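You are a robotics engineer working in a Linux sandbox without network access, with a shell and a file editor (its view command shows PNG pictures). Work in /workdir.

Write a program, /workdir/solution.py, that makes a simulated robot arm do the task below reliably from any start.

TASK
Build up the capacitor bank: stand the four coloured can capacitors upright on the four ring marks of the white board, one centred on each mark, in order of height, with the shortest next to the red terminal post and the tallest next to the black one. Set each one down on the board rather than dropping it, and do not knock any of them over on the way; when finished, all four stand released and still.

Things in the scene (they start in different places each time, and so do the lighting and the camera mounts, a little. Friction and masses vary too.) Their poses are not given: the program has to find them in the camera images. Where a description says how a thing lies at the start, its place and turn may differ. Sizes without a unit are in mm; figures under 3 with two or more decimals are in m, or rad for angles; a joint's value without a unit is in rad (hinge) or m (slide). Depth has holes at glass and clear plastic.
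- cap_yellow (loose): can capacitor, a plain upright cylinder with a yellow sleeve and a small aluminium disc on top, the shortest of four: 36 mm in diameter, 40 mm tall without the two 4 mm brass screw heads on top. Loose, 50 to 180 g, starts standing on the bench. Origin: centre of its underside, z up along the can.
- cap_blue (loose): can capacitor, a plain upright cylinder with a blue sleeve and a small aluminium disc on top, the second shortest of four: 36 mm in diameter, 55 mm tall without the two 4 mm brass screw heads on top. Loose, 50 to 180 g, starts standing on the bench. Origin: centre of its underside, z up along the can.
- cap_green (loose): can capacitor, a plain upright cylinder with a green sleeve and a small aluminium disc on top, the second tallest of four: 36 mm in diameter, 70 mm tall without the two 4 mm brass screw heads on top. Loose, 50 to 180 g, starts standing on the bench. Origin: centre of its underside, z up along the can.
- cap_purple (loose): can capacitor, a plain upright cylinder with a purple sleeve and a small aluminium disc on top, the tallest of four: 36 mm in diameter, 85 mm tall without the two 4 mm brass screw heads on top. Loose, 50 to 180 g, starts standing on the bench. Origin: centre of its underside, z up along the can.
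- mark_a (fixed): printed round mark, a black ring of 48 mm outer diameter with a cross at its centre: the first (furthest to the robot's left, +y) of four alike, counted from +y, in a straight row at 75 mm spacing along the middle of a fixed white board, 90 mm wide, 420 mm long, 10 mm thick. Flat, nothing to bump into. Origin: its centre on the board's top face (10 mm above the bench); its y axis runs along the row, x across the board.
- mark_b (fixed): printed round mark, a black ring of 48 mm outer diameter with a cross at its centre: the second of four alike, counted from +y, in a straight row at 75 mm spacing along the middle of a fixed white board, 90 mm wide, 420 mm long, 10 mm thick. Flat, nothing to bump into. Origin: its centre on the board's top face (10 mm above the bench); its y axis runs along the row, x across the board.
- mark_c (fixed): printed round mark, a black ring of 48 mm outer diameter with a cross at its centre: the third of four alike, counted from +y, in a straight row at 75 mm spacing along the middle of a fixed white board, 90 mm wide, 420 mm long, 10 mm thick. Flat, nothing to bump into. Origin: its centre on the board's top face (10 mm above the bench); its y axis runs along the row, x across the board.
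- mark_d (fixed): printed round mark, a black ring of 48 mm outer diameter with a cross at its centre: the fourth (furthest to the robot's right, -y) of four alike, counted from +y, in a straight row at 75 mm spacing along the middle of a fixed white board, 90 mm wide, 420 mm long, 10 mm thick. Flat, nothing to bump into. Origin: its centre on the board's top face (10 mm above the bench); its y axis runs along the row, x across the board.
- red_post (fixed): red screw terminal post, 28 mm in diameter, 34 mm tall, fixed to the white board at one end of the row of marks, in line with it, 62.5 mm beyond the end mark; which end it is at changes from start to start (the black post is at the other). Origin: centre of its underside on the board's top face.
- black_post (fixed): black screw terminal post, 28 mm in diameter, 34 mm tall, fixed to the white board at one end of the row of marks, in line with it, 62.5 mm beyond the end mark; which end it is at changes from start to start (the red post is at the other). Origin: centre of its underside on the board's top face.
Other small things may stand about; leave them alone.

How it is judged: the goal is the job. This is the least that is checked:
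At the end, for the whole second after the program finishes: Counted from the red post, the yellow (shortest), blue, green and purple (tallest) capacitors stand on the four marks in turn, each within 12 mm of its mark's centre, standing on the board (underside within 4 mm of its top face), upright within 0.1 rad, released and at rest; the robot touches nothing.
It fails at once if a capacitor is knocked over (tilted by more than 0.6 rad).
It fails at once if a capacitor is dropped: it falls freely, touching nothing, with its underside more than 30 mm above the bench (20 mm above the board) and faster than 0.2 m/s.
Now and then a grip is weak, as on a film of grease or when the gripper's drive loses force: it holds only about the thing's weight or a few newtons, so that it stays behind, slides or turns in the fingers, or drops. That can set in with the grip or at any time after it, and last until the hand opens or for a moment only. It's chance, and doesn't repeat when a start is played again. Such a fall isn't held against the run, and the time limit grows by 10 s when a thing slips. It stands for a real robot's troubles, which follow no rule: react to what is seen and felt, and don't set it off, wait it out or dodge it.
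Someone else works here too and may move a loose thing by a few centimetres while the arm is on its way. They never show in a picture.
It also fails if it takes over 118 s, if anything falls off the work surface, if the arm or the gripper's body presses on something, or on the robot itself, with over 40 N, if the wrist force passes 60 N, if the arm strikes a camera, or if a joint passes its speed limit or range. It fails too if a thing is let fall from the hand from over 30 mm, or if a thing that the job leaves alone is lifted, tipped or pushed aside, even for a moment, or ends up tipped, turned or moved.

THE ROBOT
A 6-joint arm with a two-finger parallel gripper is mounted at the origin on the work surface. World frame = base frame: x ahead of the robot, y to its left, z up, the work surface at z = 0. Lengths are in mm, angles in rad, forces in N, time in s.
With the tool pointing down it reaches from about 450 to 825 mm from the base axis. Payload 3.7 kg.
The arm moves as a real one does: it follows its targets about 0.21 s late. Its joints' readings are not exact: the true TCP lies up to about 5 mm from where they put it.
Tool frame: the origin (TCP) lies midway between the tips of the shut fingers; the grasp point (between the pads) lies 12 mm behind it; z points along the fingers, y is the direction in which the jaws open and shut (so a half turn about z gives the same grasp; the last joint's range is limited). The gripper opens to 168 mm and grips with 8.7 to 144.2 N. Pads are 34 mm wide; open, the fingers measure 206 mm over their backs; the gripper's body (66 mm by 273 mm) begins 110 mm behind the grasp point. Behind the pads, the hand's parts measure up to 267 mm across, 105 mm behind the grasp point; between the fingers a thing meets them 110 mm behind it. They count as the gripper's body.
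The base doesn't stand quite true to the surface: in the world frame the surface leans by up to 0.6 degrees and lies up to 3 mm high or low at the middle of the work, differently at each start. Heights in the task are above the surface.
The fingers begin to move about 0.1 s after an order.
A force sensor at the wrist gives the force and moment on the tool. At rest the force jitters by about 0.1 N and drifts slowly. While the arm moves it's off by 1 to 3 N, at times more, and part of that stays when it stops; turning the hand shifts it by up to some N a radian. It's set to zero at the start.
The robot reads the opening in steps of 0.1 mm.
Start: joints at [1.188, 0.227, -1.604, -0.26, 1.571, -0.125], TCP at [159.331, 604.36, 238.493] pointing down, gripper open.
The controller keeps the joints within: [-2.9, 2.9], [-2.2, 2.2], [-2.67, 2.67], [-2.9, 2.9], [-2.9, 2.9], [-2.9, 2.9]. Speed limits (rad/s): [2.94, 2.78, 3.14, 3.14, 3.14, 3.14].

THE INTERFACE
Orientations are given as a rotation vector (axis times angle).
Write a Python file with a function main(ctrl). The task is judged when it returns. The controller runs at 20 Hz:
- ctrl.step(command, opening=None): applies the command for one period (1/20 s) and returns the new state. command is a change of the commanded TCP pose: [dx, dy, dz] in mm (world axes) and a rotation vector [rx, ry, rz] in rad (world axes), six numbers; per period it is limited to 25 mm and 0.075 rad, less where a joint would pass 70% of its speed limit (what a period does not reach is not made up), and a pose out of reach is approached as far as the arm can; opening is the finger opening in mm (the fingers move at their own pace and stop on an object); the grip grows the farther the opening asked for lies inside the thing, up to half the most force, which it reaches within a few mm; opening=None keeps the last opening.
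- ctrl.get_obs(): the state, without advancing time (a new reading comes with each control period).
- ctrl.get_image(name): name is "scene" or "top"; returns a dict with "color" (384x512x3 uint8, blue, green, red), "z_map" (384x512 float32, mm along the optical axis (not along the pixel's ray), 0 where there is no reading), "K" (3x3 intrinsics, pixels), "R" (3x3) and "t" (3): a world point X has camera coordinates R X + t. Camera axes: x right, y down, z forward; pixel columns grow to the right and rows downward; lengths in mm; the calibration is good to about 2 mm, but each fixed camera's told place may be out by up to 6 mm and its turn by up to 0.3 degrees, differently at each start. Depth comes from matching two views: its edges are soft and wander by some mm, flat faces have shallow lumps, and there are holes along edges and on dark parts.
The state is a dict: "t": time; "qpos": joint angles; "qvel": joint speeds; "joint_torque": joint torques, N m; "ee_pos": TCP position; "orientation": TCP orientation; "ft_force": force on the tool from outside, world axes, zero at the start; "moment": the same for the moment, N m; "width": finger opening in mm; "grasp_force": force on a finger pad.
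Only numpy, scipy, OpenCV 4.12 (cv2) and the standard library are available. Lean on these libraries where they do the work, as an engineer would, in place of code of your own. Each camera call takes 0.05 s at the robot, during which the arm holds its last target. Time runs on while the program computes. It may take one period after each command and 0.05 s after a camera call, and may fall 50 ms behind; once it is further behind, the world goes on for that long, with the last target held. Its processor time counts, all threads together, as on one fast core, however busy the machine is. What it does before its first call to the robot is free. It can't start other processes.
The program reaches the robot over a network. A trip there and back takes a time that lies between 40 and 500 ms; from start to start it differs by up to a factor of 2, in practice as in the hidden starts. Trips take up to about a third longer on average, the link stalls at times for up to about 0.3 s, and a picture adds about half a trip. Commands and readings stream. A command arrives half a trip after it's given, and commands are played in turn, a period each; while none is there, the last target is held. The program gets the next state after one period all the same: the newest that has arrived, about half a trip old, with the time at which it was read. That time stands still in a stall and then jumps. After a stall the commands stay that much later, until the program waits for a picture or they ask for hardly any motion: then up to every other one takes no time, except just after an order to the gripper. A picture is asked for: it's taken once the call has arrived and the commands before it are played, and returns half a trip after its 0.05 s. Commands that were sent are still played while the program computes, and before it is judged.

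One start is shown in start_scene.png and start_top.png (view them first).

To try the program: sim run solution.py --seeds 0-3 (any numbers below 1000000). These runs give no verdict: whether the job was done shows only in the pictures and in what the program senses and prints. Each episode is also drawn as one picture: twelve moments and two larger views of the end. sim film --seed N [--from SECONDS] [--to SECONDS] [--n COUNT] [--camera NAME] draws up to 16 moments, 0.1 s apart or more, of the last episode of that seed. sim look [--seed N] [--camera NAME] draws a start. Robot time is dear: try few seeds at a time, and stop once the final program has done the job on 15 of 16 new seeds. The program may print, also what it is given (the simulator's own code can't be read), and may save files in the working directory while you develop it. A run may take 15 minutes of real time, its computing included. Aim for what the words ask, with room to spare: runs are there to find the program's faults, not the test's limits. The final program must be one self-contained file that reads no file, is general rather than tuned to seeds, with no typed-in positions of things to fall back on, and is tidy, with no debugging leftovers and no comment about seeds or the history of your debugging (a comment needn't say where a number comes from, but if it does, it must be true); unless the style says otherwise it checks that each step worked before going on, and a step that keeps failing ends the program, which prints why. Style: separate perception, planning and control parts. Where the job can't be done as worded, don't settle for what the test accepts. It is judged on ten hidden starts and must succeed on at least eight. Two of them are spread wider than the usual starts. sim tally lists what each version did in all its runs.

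View /workdir/start_scene.png

View /workdir/start_top.png

```bash
cd /workdir; ls -la; sim --help; sim run --help; nproc; python3 -V
```

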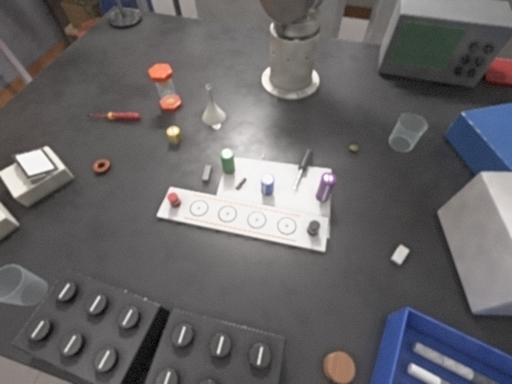

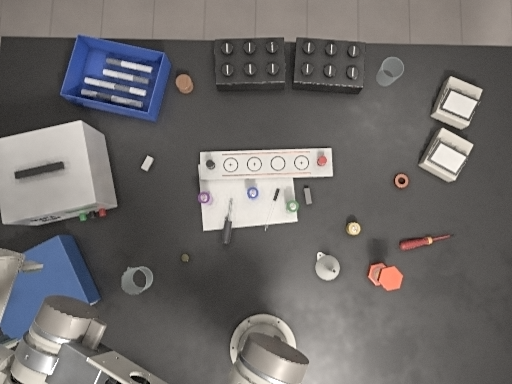

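```text
total 532
drwxr-xr-x  3 agent agent   4096 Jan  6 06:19 .
drwxr-xr-x 23 root  root    4096 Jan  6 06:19 ..
drwxr-xr-x  2 agent agent   4096 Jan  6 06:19 pics
-rw-r--r--  1 agent agent 266146 Jan  1  1970 start_scene.png
-rw-r--r--  1 agent agent 263027 Jan  1  1970 start_top.png
usage: sim [-h] {run,look,film,tally} ...

positional arguments:
  {run,look,film,tally}

options:
  -h, --help            show this help message and exit
usage: sim run [-h] [--seeds SEEDS] [--film] program

positional arguments:
  program

options:
  -h, --help     show this help message and exit
  --seeds SEEDS
  --film
4
Python 3.13.15
```

```bash
cd /workdir; sim look --help; sim film --help; for s in 1 2 3 4 5 6 7 8; do sim look --seed $s --camera top; done; ls pics; python3 -c "import cv2,scipy,numpy;print(cv2.__version__,scipy.__version__,numpy.__version__)"; python3 -c "import matplotlib"
```

```text
usage: sim look [-h] [--seed SEED] [--camera CAMERA]

options:
  -h, --help       show this help message and exit
  --seed SEED
  --camera CAMERA
usage: sim film [-h] [--seed SEED] [--from START] [--to STOP] [--n N]
                [--camera CAMERA]

options:
  -h, --help       show this help message and exit
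  --seed SEED
  --from START
  --to STOP
  --n N
  --camera CAMERA
picture: /workdir/pics/look_1.png
picture: /workdir/pics/look_2.png
picture: /workdir/pics/look_3.png
picture: /workdir/pics/look_4.png
picture: /workdir/pics/look_5.png
picture: /workdir/pics/look_6.png
picture: /workdir/pics/look_7.png
picture: /workdir/pics/look_8.png
look_1.png
look_2.png
look_3.png
look_4.png
look_5.png
look_6.png
look_7.png
look_8.png
4.12.0 1.16.1 2.3.5
Traceback (most recent call last):
  File "<string>", line 1, in <module>
    import matplotlib
ModuleNotFoundError: No module named 'matplotlib'
```

```bash
cd /workdir; python3 -c "
import cv2,numpy as np
I=[cv2.imread(f'pics/look_{i}.png') for i in range(1,9)]
print(I[0].shape)
I=[cv2.resize(i,(768,576)) for i in I]
cv2.imwrite('m1.png',np.vstack([np.hstack(I[0:2]),np.hstack(I[2:4])]))
cv2.imwrite('m2.png',np.vstack([np.hstack(I[4:6]),np.hstack(I[6:8])]))"
```

View /workdir/m1.png

View /workdir/m2.png

```text
(384, 512, 3)
```

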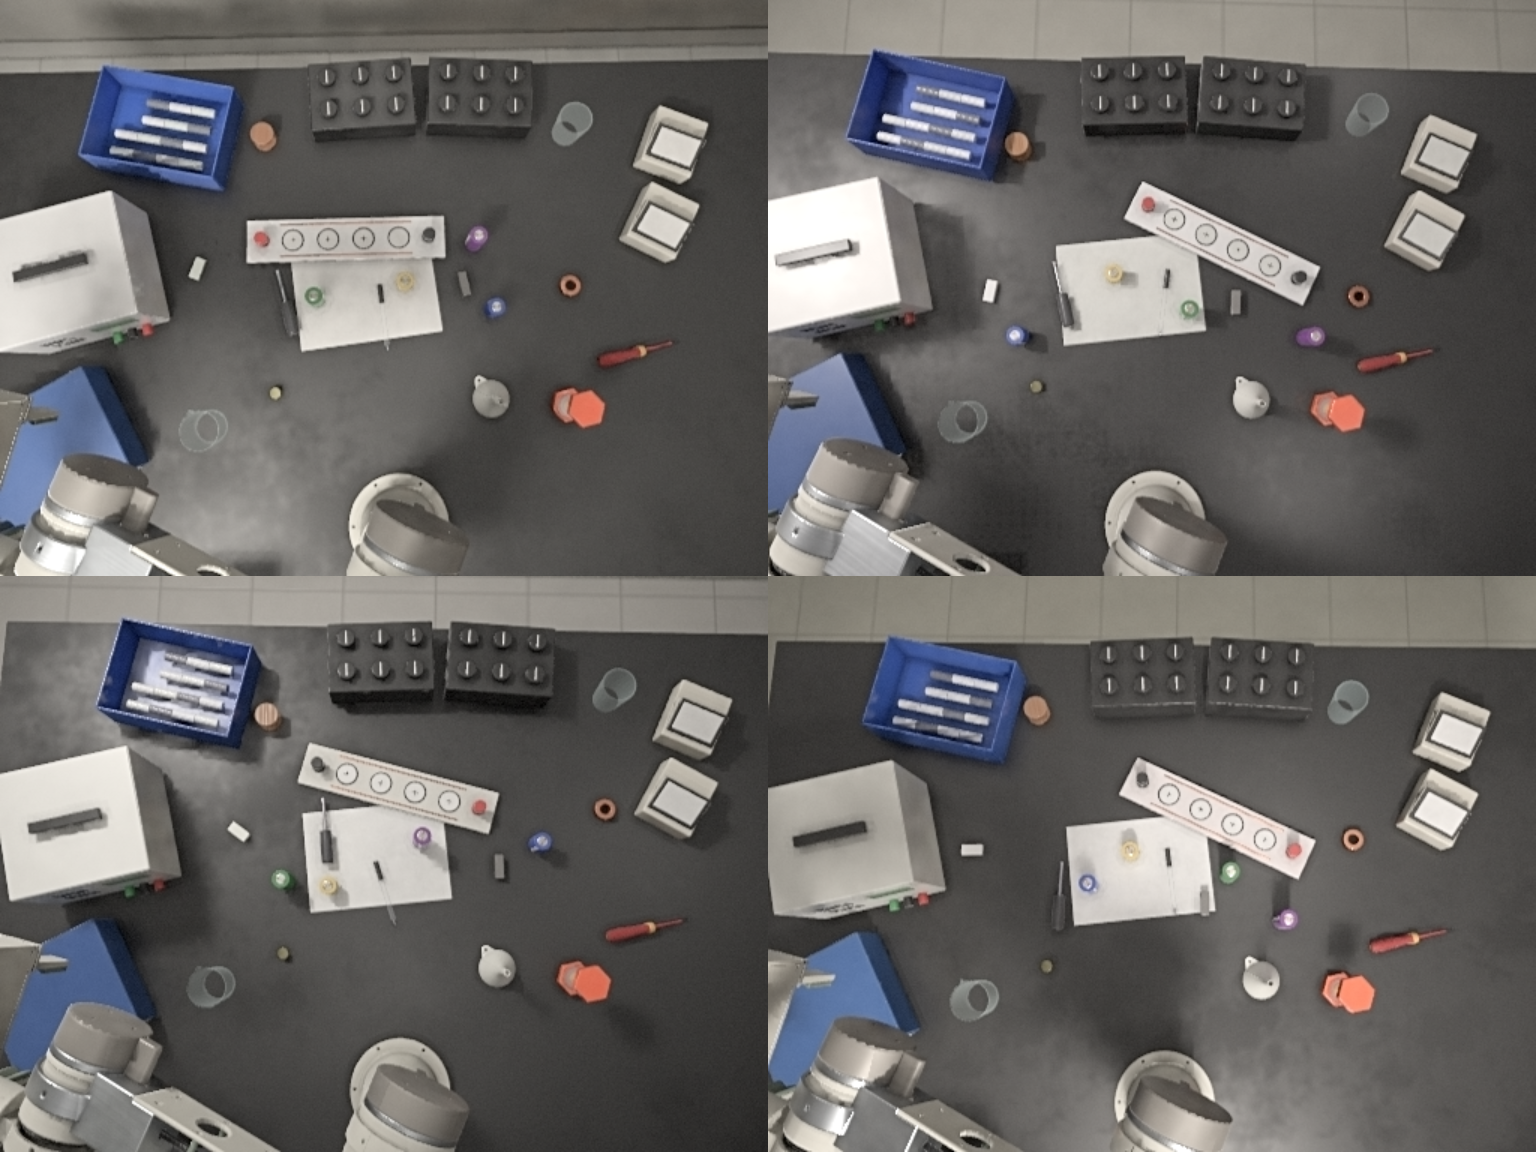

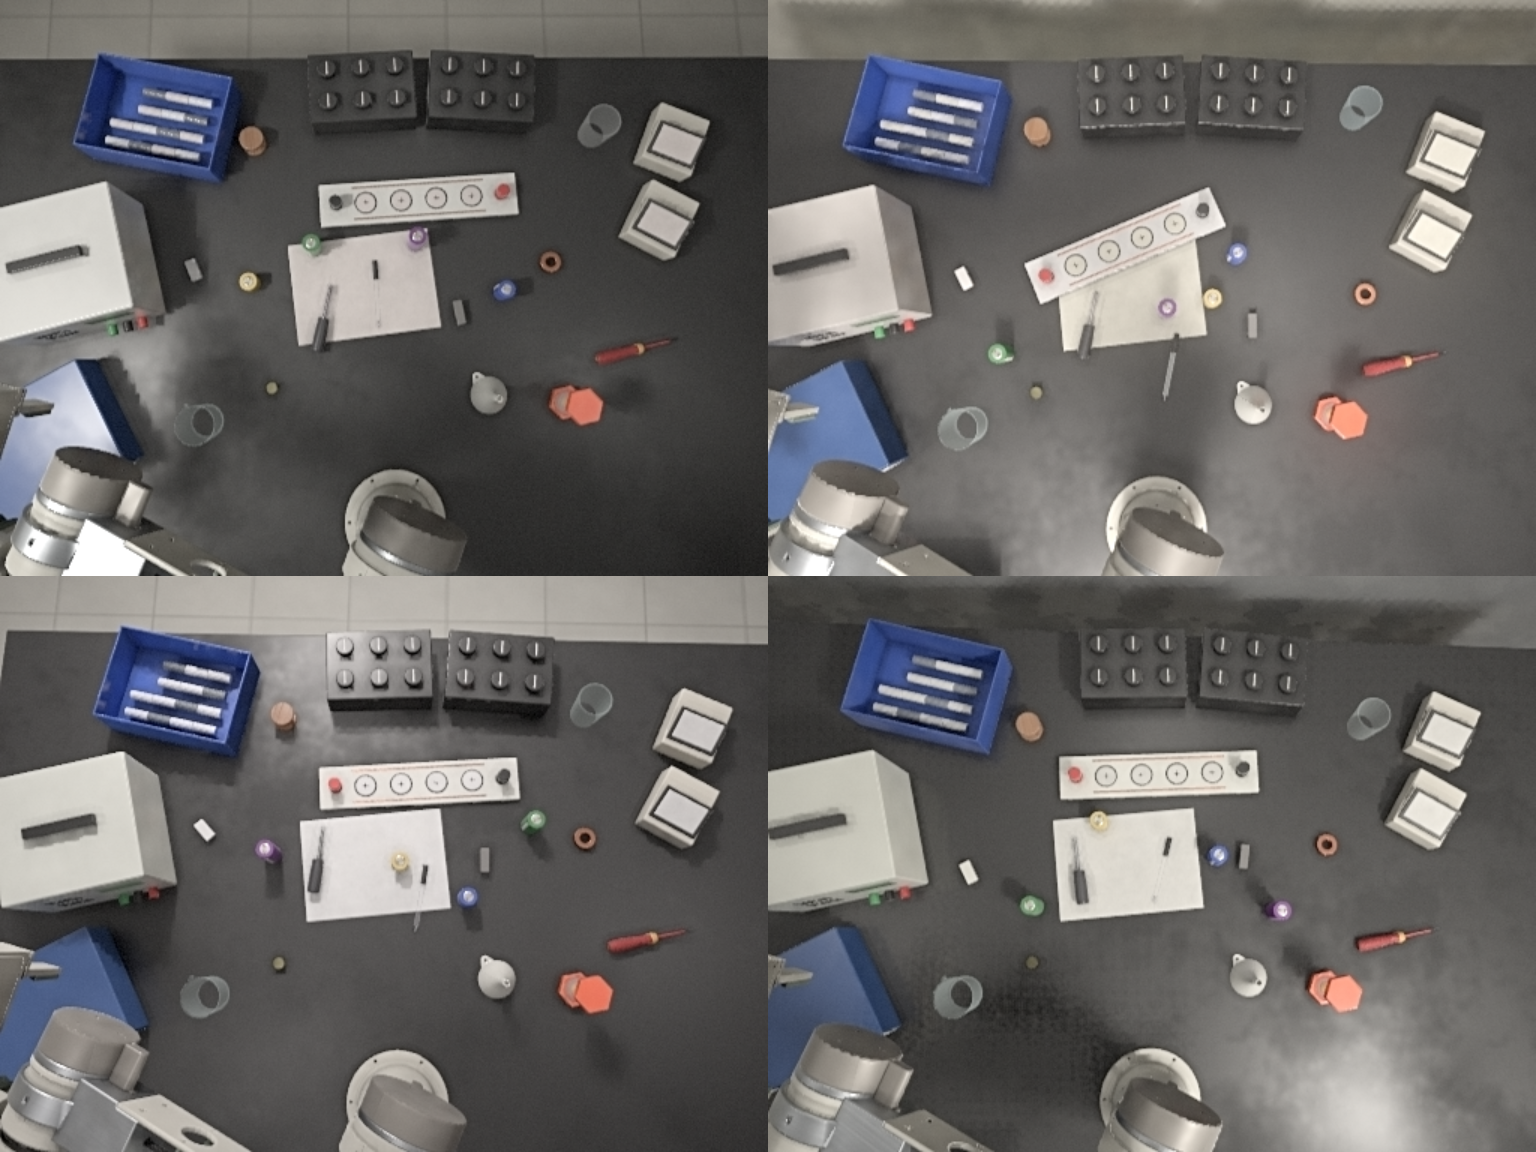

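```bash
cd /workdir; mkdir -p data; cat > probe.py <<'E'
import numpy as np, pickle, time, os
from scipy.spatial.transform import Rotation as Ro
def main(ctrl):
    D={'im':[], 'log':[]}
    def snap(tag):
        for n in ('top','scene'):
            t0=ctrl.get_obs()['t']; im=ctrl.get_image(n); s=ctrl.get_obs()
            D['im'].append((tag,n,im,s)); print(tag,n,t0,s['t'])
    s=ctrl.get_obs(); print(s)
    snap('s0'); snap('s1')
    p=np.array(s['ee_pos'],float); R=Ro.from_rotvec(s['orientation']); print(R.as_matrix())
    def step(c,o=None):
        s=ctrl.step(c,o); D['log'].append((p.copy(),o,s)); return s
    def go(q,rot=0,n=30,o=None):
        nonlocal p
        a=p.copy(); u0=0
        for i in range(1,n+1):
            u=(1-np.cos(np.pi*i/n))/2
            pn=a+(np.array(q)-a)*u; d=pn-p; p=pn
            step([*d,0,0,rot*(u-u0)],o); u0=u
        for i in range(14): s=step([0]*6,o)
        print(s['t'],p,s['ee_pos'],s['qpos'],s['width'],s['ft_force'],Ro.from_rotvec(s['orientation']).as_matrix()[:,1])
    go([400,480,300],n=25,o=70)
    go([560,0,260],n=40,o=70); snap('a')
    go([560,0,150],n=20,o=36); snap('b')
    go([560,0,150],rot=-1.2,n=30,o=70); snap('c')
    pickle.dump(D,open(f'data/probe_{int(time.time()*1000)}.pkl','wb'))
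E
sim run probe.py --seeds 1; ls data pics
```

```text
seed 1: ran (11.07 s)
  peaks (forces smoothed over 0.04 s; joint_speed as a share of its limit): {'wrist_N': 1.98, 'joint_speed': 0.39}
  printed:
    {'t': 0.0, 'qpos': array([ 1.18790565,  0.22662459, -1.60495703, -0.25953284,  1.57080872,
           -0.12509846]), 'qvel': array([-0.00069181,  0.00062529, -0.00267202, -0.00029761,  0.00379642,
            0.00308491]), 'joint_torque': array([-3.82299424e-01, -4.98723625e+01,  3.36044370e+01, -8.78379680e+00,
           -2.69490009e-02,  1.02192555e-02]), 'ee_pos': array([159.1569839 , 603.94548521, 237.95778505]), 'orientation': array([ 2.48806157e+00,  1.91708917e+00, -1.70556703e-03]), 'ft_force': array([0., 0., 0.]), 'moment': array([0.00748492, 0.00498966, 0.0028204 ]), 'grasp_force': 0.0, 'width': 168.046}
    s0 top 0.0 0.0917
    s0 scene 0.0917 0.2
    s1 top 0.2 0.3333
    s1 scene 0.3333 0.45
    [[ 2.54946058e-01  9.66955158e-01 -4.79413707e-04]
     [ 9.66954480e-01 -2.54946453e-01 -1.15713027e-03]
     [-1.24111791e-03 -1.68565430e-04 -9.99999216e-01]]
    2.4 [400. 480. 300.] [399.59873228 480.76351455 300.56207691] [ 0.75223054  0.19619076 -1.44778854 -0.07321906  1.57080909 -0.56169538] 69.934 [-0.022663    0.05794032  0.07412624] [ 9.67189801e-01 -2.54054894e-01  8.42467840e-06]
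    5.1 [560.   0. 260.] [560.09937727   0.9569309  260.70467592] [-0.13800979  0.01879284 -1.76886473 -0.21712951  1.57080232 -1.45186208] 69.934 [ 0.06253641  0.24338779 -0.12166837] [ 9.67171060e-01 -2.54126090e-01  2.65656779e-04]
    a top 5.1 5.2583
    a scene 5.2583 5.375
    7.0667 [560.   0. 150.] [5.60312639e+02 4.10098103e-01 1.50883200e+02] [-0.13893482  0.15164623 -1.99067279 -0.57208854  1.57080552 -1.45195746] 36.062 [ 0.23745285  0.0156676  -0.01718764] [ 9.66959766e-01 -2.54928414e-01  5.60762021e-04]
    b top 7.0667 7.1917
    b scene 7.1917 7.3167
    9.5083 [560.   0. 150.] [5.60179741e+02 3.58406828e-01 1.50542263e+02] [-0.13906021  0.15213205 -1.990877   -0.57222554  1.57080539 -0.25220742] 69.934 [-0.90655351  0.0020018   0.0414997 ] [ 1.12905935e-01 -9.93605681e-01 -5.57273897e-06]
    c top 9.5083 9.6417
    c scene 9.6417 9.7417
seed 1 drawn, picture: /workdir/pics/film_1_1.png
1 run
data:
probe_1799216445111.pkl

pics:
film_1_1.png
look_1.png
look_2.png
look_3.png
look_4.png
look_5.png
look_6.png
look_7.png
look_8.png
```

```bash
cd /workdir; cat > v.py <<'E'
import pickle,glob,cv2,numpy as np
np.set_printoptions(precision=2,suppress=True,linewidth=160)
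D=pickle.load(open(glob.glob('data/probe*')[0],'rb'))
def cloud(im):
    K,R,t=[np.array(im[k]) for k in 'KRt']; z=im['z_map']
    v,u=np.mgrid[:384,:512]
    P=np.stack([(u-K[0,2])/K[0,0]*z,(v-K[1,2])/K[1,1]*z,z],-1)
    return (P-t)@R
rows=[]
for tag,n,im,s in D['im']:
    if tag=='s0': print(im['K'],im['R'],-np.array(im['R']).T@im['t'])
    if tag=='s1':continue
    W=cloud(im); h=cv2.applyColorMap(np.clip((W[...,2]+10)*255/(110 if tag=='s0' else 400),0,255).astype(np.uint8),cv2.COLORMAP_TURBO); h[im['z_map']==0]=0
    c=im['color'].copy()
    x=im['K']@(im['R']@s['ee_pos']+im['t']); x=x[:2]/x[2]
    f=lambda a:cv2.resize(a[60:310,110:400],None,fx=3,fy=3,interpolation=cv2.INTER_NEAREST)
    c=f(c); cv2.circle(c,(int((x[0]-110+.5)*3),int((x[1]-60+.5)*3)),2,(0,0,255),-1)
    rows.append(np.hstack([c,f(h)]))
for i in range(4): cv2.imwrite(f'v{i}.png',np.vstack(rows[2*i:2*i+2]))
for p,o,s in D['log'][:110]: print(round(s['t'],3),p,s['ee_pos'],s['width'],s['ft_force'])
E
python3 v.py
```

View /workdir/v0.png

View /workdir/v2.png

View /workdir/v3.png

View /workdir/pics/film_1_1.png

```text
[[403.39   0.   260.57]
 [  0.   403.39 180.85]
 [  0.     0.     1.  ]] [[-0.02 -1.   -0.  ]
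 [-0.99  0.02 -0.15]
 [ 0.15  0.   -0.99]] [ 319.78   13.61 1266.55]
[[282.55   0.   257.59]
 [  0.   282.55 193.86]
 [  0.     0.     1.  ]] [[-0.26  0.97  0.01]
 [ 0.8   0.22 -0.56]
 [-0.54 -0.14 -0.83]] [870.22 121.88 602.82]
0.5 [160.11 603.46 238.2 ] [159.16 603.95 237.97] 168.046 [ 0.05 -0.06  0.12]
0.558 [162.94 602.   238.93] [159.16 603.95 237.97] 168.046 [-0.03  0.07  0.1 ]
0.6 [167.61 599.59 240.14] [159.16 603.95 237.98] 168.046 [ 0.   -0.02 -0.05]
0.658 [174.05 596.28 241.79] [159.29 603.93 238.12] 163.666 [-0.48  0.25 -0.5 ]
0.708 [182.16 592.11 243.88] [160.08 603.71 238.52] 157.242 [-1.09  0.62 -0.8 ]
0.758 [191.79 587.15 246.37] [161.97 602.87 239.19] 149.796 [-1.48  1.21 -1.02]
0.808 [202.82 581.48 249.21] [165.33 601.2  240.12] 142.204 [-1.57  0.82 -0.16]
0.858 [215.05 575.18 252.36] [170.32 598.63 241.36] 134.466 [-2.16  0.99 -1.12]
0.908 [228.31 568.36 255.77] [177.01 595.22 243.06] 126.72800000000001 [-1.8   1.62 -1.17]
0.95 [242.37 561.12 259.39] [183.84 591.8  244.85] 120.158 [-1.3   0.88 -0.55]
1.008 [257.01 553.59 263.17] [195.11 586.24 247.9 ] 111.106 [-1.55  0.45  0.66]
1.05 [272.02 545.86 267.03] [204.1  581.61 250.11] 104.536 [-1.99  0.66  1.26]
1.1 [287.14 538.08 270.93] [215.76 575.33 252.73] 96.798 [-2.29  0.55 -0.66]
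1.15 [302.14 530.36 274.79] [228.46 568.72 255.84] 89.06 [-2.17 -0.31 -1.97]
1.2 [316.79 522.82 278.56] [242.05 561.88 259.42] 81.176 [-0.58  0.45 -0.92]
1.25 [330.85 515.59 282.19] [256.27 554.76 263.24] 74.31400000000001 [-0.39  0.49  0.02]
1.3 [344.1  508.77 285.6 ] [270.87 547.41 267.15] 71.53999999999999 [-0.7   0.24  1.56]
1.35 [356.34 502.47 288.75] [285.62 539.91 271.03] 70.518 [-0.1   0.12  0.66]
1.4 [367.36 496.8  291.59] [300.27 532.4  274.86] 70.226 [ 1.16  0.57 -0.42]
1.458 [377.   491.84 294.08] [316.91 523.76 279.39] 70.08 [ 1.35  1.17 -1.01]
1.467 [385.1  487.67 296.16] [319.24 522.55 280.05] 70.08 [ 1.04  0.85 -1.13]
1.558 [391.54 484.35 297.82] [343.52 509.96 286.89] 69.934 [ 0.47 -0.17  0.55]
1.592 [396.22 481.95 299.03] [351.51 505.78 288.99] 69.934 [ 0.9   0.73 -0.2 ]
1.658 [399.05 480.49 299.76] [364.93 498.58 292.22] 69.934 [ 0.93  0.63 -0.22]
1.7 [400. 480. 300.] [371.85 494.74 293.81] 69.934 [ 0.21 -1.05 -0.28]
1.758 [400. 480. 300.] [380.27 490.22 295.85] 69.934 [ 0.29 -0.76  0.12]
1.8 [400. 480. 300.] [385.43 487.62 297.13] 69.934 [0.5  0.12 1.24]
1.858 [400. 480. 300.] [391.19 484.8  298.44] 69.934 [ 1.27 -0.16  1.94]
1.908 [400. 480. 300.] [394.59 483.12 299.08] 69.934 [ 1.68 -0.26  0.8 ]
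1.95 [400. 480. 300.] [396.39 482.19 299.36] 69.934 [ 1.58 -0.07 -0.06]
2.008 [400. 480. 300.] [397.74 481.49 299.61] 69.934 [ 0.71 -0.23 -0.17]
2.058 [400. 480. 300.] [398.27 481.27 299.84] 69.934 [ 0.04  0.01 -0.01]
2.108 [400. 480. 300.] [398.54 481.21 300.1 ] 69.934 [-0.01  0.26 -0.2 ]
2.158 [400. 480. 300.] [398.73 481.2  300.34] 69.934 [ 0.09  0.16 -0.19]
2.208 [400. 480. 300.] [398.9  481.16 300.5 ] 69.934 [ 0.07  0.22 -0.13]
2.258 [400. 480. 300.] [399.09 481.08 300.6 ] 69.934 [0.13 0.28 0.04]
2.3 [400. 480. 300.] [399.25 480.99 300.61] 69.934 [ 0.2   0.23 -0.07]
2.342 [400. 480. 300.] [399.4  480.89 300.6 ] 69.934 [-0.11  0.24 -0.05]
2.4 [400. 480. 300.] [399.6  480.76 300.56] 69.934 [-0.02  0.06  0.07]
2.458 [400.25 479.26 299.94] [399.76 480.66 300.53] 69.934 [-0.05  0.18 -0.16]
2.508 [400.98 477.05 299.75] [399.87 480.59 300.52] 69.934 [-0.11  0.35 -0.1 ]
2.558 [402.21 473.37 299.45] [399.96 480.53 300.51] 69.934 [-0.07  0.37 -0.21]
2.608 [403.92 468.25 299.02] [400.05 480.46 300.51] 69.934 [-0.28  0.42  0.05]
2.658 [406.09 461.73 298.48] [400.31 480.23 300.51] 69.934 [-0.11  0.81  0.51]
2.708 [408.72 453.84 297.82] [400.64 479.3  300.19] 69.934 [-0.15  0.66  0.52]
2.758 [411.79 444.63 297.05] [401.14 477.29 299.5 ] 69.934 [-0.72  1.11  0.74]
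2.808 [415.28 434.16 296.18] [402.05 474.12 298.85] 69.934 [-0.6   1.32  0.41]
2.842 [419.17 422.5  295.21] [402.93 471.28 298.52] 69.934 [-0.12  1.26 -0.16]
2.892 [423.43 409.71 294.14] [404.72 465.94 298.17] 69.934 [-0.78  1.85  0.07]
2.958 [428.04 395.87 292.99] [407.92 456.76 297.84] 69.934 [-1.57  0.99  0.09]
3.008 [432.98 381.07 291.76] [410.87 448.39 297.54] 69.934 [-1.27  1.39 -0.08]
3.05 [438.2  365.4  290.45] [413.63 440.5  297.15] 69.934 [-0.6   0.03 -0.65]
3.1 [443.68 348.96 289.08] [417.29 429.98 296.5 ] 69.934 [-0.32  0.89 -0.2 ]
3.158 [449.39 331.84 287.65] [422.   416.26 295.51] 69.934 [0.42 0.59 0.17]
3.208 [455.28 314.16 286.18] [426.43 403.33 294.55] 69.934 [ 0.76  0.75 -1.9 ]
3.25 [461.32 296.03 284.67] [430.39 391.78 293.7 ] 69.934 [ 0.16  2.07 -1.02]
3.3 [467.49 277.54 283.13] [435.43 377.08 292.61] 69.934 [-0.2   1.68 -0.68]
3.35 [473.72 258.83 281.57] [440.76 361.54 291.47] 69.934 [-1.56 -0.16 -0.59]
3.4 [480. 240. 280.] [446.33 345.24 290.27] 69.934 [ 0.32 -0.03  0.04]
3.45 [486.28 221.17 278.43] [452.12 328.29 289.01] 69.934 [-0.27  0.86  1.04]
3.508 [492.51 202.46 276.87] [459.09 307.84 287.45] 69.934 [-1.65  0.43  0.62]
3.558 [498.68 183.97 275.33] [465.2  289.84 286.06] 69.934 [-1.04  0.11 -0.92]
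3.6 [504.72 165.84 273.82] [470.35 274.61 284.87] 69.934 [-0.2   0.07 -1.71]
3.658 [510.61 148.16 272.35] [477.63 253.04 283.15] 69.934 [-0.18  0.21 -1.23]
3.7 [516.32 131.04 270.92] [482.83 237.54 281.9 ] 69.934 [-0.26 -0.47 -1.22]
3.758 [521.8  114.6  269.55] [490.07 215.88 280.14] 69.934 [ 1.25  0.3  -0.6 ]
3.808 [527.02  98.93 268.24] [496.19 197.45 278.62] 69.934 [ 0.61 -0.66  0.06]
3.858 [531.96  84.13 267.01] [502.2  179.27 277.1 ] 69.934 [-0.48  0.01 -1.02]
3.908 [536.57  70.29 265.86] [508.03 161.45 275.66] 69.934 [-1.61 -0.17 -1.22]
3.958 [540.83  57.5  264.79] [513.7  144.11 274.5 ] 69.934 [-0.84 -0.3  -2.35]
4.008 [544.72  45.84 263.82] [519.2  127.36 273.38] 69.934 [-0.5   0.19 -1.13]
4.042 [548.21  35.37 262.95] [522.62 116.56 272.4 ] 69.934 [0.49 0.46 0.83]
4.108 [551.28  26.16 262.18] [528.66  95.98 269.84] 69.934 [ 0.42 -0.57 -0.51]
4.158 [553.91  18.27 261.52] [533.05  81.58 268.23] 69.934 [ 0.82 -0.66  0.31]
4.2 [556.08  11.75 260.98] [536.61  70.32 267.13] 69.934 [ 0.11 -1.33 -0.07]
4.258 [557.79   6.63 260.55] [541.25  55.78 265.8 ] 69.934 [ 0.62 -2.1  -0.  ]
4.308 [559.02   2.95 260.25] [544.81  44.54 264.76] 69.934 [ 1.64 -1.33 -0.48]
4.358 [559.75   0.74 260.06] [547.95  34.5  263.79] 69.934 [ 1.6  -1.49  1.33]
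4.4 [560.   0. 260.] [550.26  27.09 263.08] 69.934 [ 0.18 -0.72  1.11]
4.458 [560.   0. 260.] [553.07  18.34 262.25] 69.934 [ 0.28 -1.29  0.05]
4.508 [560.   0. 260.] [555.13  12.5  261.72] 69.934 [ 0.46 -0.93  0.28]
4.558 [560.   0. 260.] [556.76   8.18 261.26] 69.934 [ 0.9  -1.33  0.48]
4.6 [560.   0. 260.] [557.73   5.69 260.93] 69.934 [ 0.94 -1.34  0.33]
4.65 [560.   0. 260.] [558.53   3.82 260.67] 69.934 [ 0.75 -1.17  0.05]
4.708 [560.   0. 260.] [559.11   2.71 260.59] 69.934 [ 0.43 -0.81 -0.28]
4.75 [560.   0. 260.] [559.4    2.32 260.67] 69.934 [0.28 0.07 0.06]
4.8 [560.   0. 260.] [559.66   2.06 260.81] 69.934 [0.18 0.2  0.17]
4.858 [560.   0. 260.] [559.86   1.85 260.95] 69.934 [0.14 0.31 0.18]
4.9 [560.   0. 260.] [559.95   1.7  260.98] 69.934 [0.02 0.16 0.24]
4.942 [560.   0. 260.] [560.01   1.55 260.96] 69.934 [0.18 0.15 0.15]
5.008 [560.   0. 260.] [560.06   1.28 260.86] 69.934 [-0.11  0.11  0.12]
5.05 [560.   0. 260.] [560.09   1.12 260.79] 69.934 [-0.11  0.06  0.06]
5.1 [560.   0. 260.] [560.1    0.96 260.7 ] 69.934 [ 0.06  0.24 -0.12]
5.417 [560.     0.   259.32] [560.16   0.48 260.56] 69.934 [0.11 0.2  0.08]
5.467 [560.     0.   257.31] [560.17   0.47 260.56] 69.934 [-0.03  0.24  0.19]
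5.525 [560.     0.   254.01] [560.21   0.44 260.57] 69.934 [0.06 0.14 0.14]
5.575 [560.    0.  249.5] [560.46   0.4  260.69] 66.576 [ 0.09  0.21 -0.1 ]
5.625 [560.     0.   243.89] [561.02   0.32 260.71] 60.297999999999995 [0.01 0.26 1.09]
5.667 [560.     0.   237.33] [561.32   0.27 259.93] 54.312 [ 0.28 -0.15  1.3 ]
5.725 [560.     0.   229.97] [561.35   0.26 257.21] 45.552 [0.03 0.23 0.96]
5.767 [560.   0. 222.] [561.22   0.28 254.16] 40.15 [0.01 0.37 0.96]
5.808 [560.    0.  213.6] [561.06   0.31 250.33] 37.668 [-0.35 -0.12  0.75]
5.867 [560.   0. 205.] [560.89   0.33 243.85] 36.5 [0.2  0.06 0.78]
5.925 [560.    0.  196.4] [560.83   0.34 236.38] 36.208 [-0.62  0.53 -0.16]
5.967 [560.   0. 188.] [560.85   0.33 230.53] 36.062 [-1.03 -0.22  0.14]
6.008 [560.     0.   180.03] [560.86   0.33 224.28] 36.062 [-0.21  0.03  0.93]
6.067 [560.     0.   172.67] [560.84   0.34 215.01] 36.062 [ 0.57 -0.73  1.47]
6.117 [560.     0.   166.11] [560.78   0.35 206.77] 36.062 [0.26 0.8  0.16]
6.175 [560.    0.  160.5] [560.65   0.36 197.07] 36.062 [-0.16  0.01  0.1 ]
6.217 [560.     0.   155.99] [560.54   0.37 190.28] 36.062 [-0.08  0.93  0.8 ]
```

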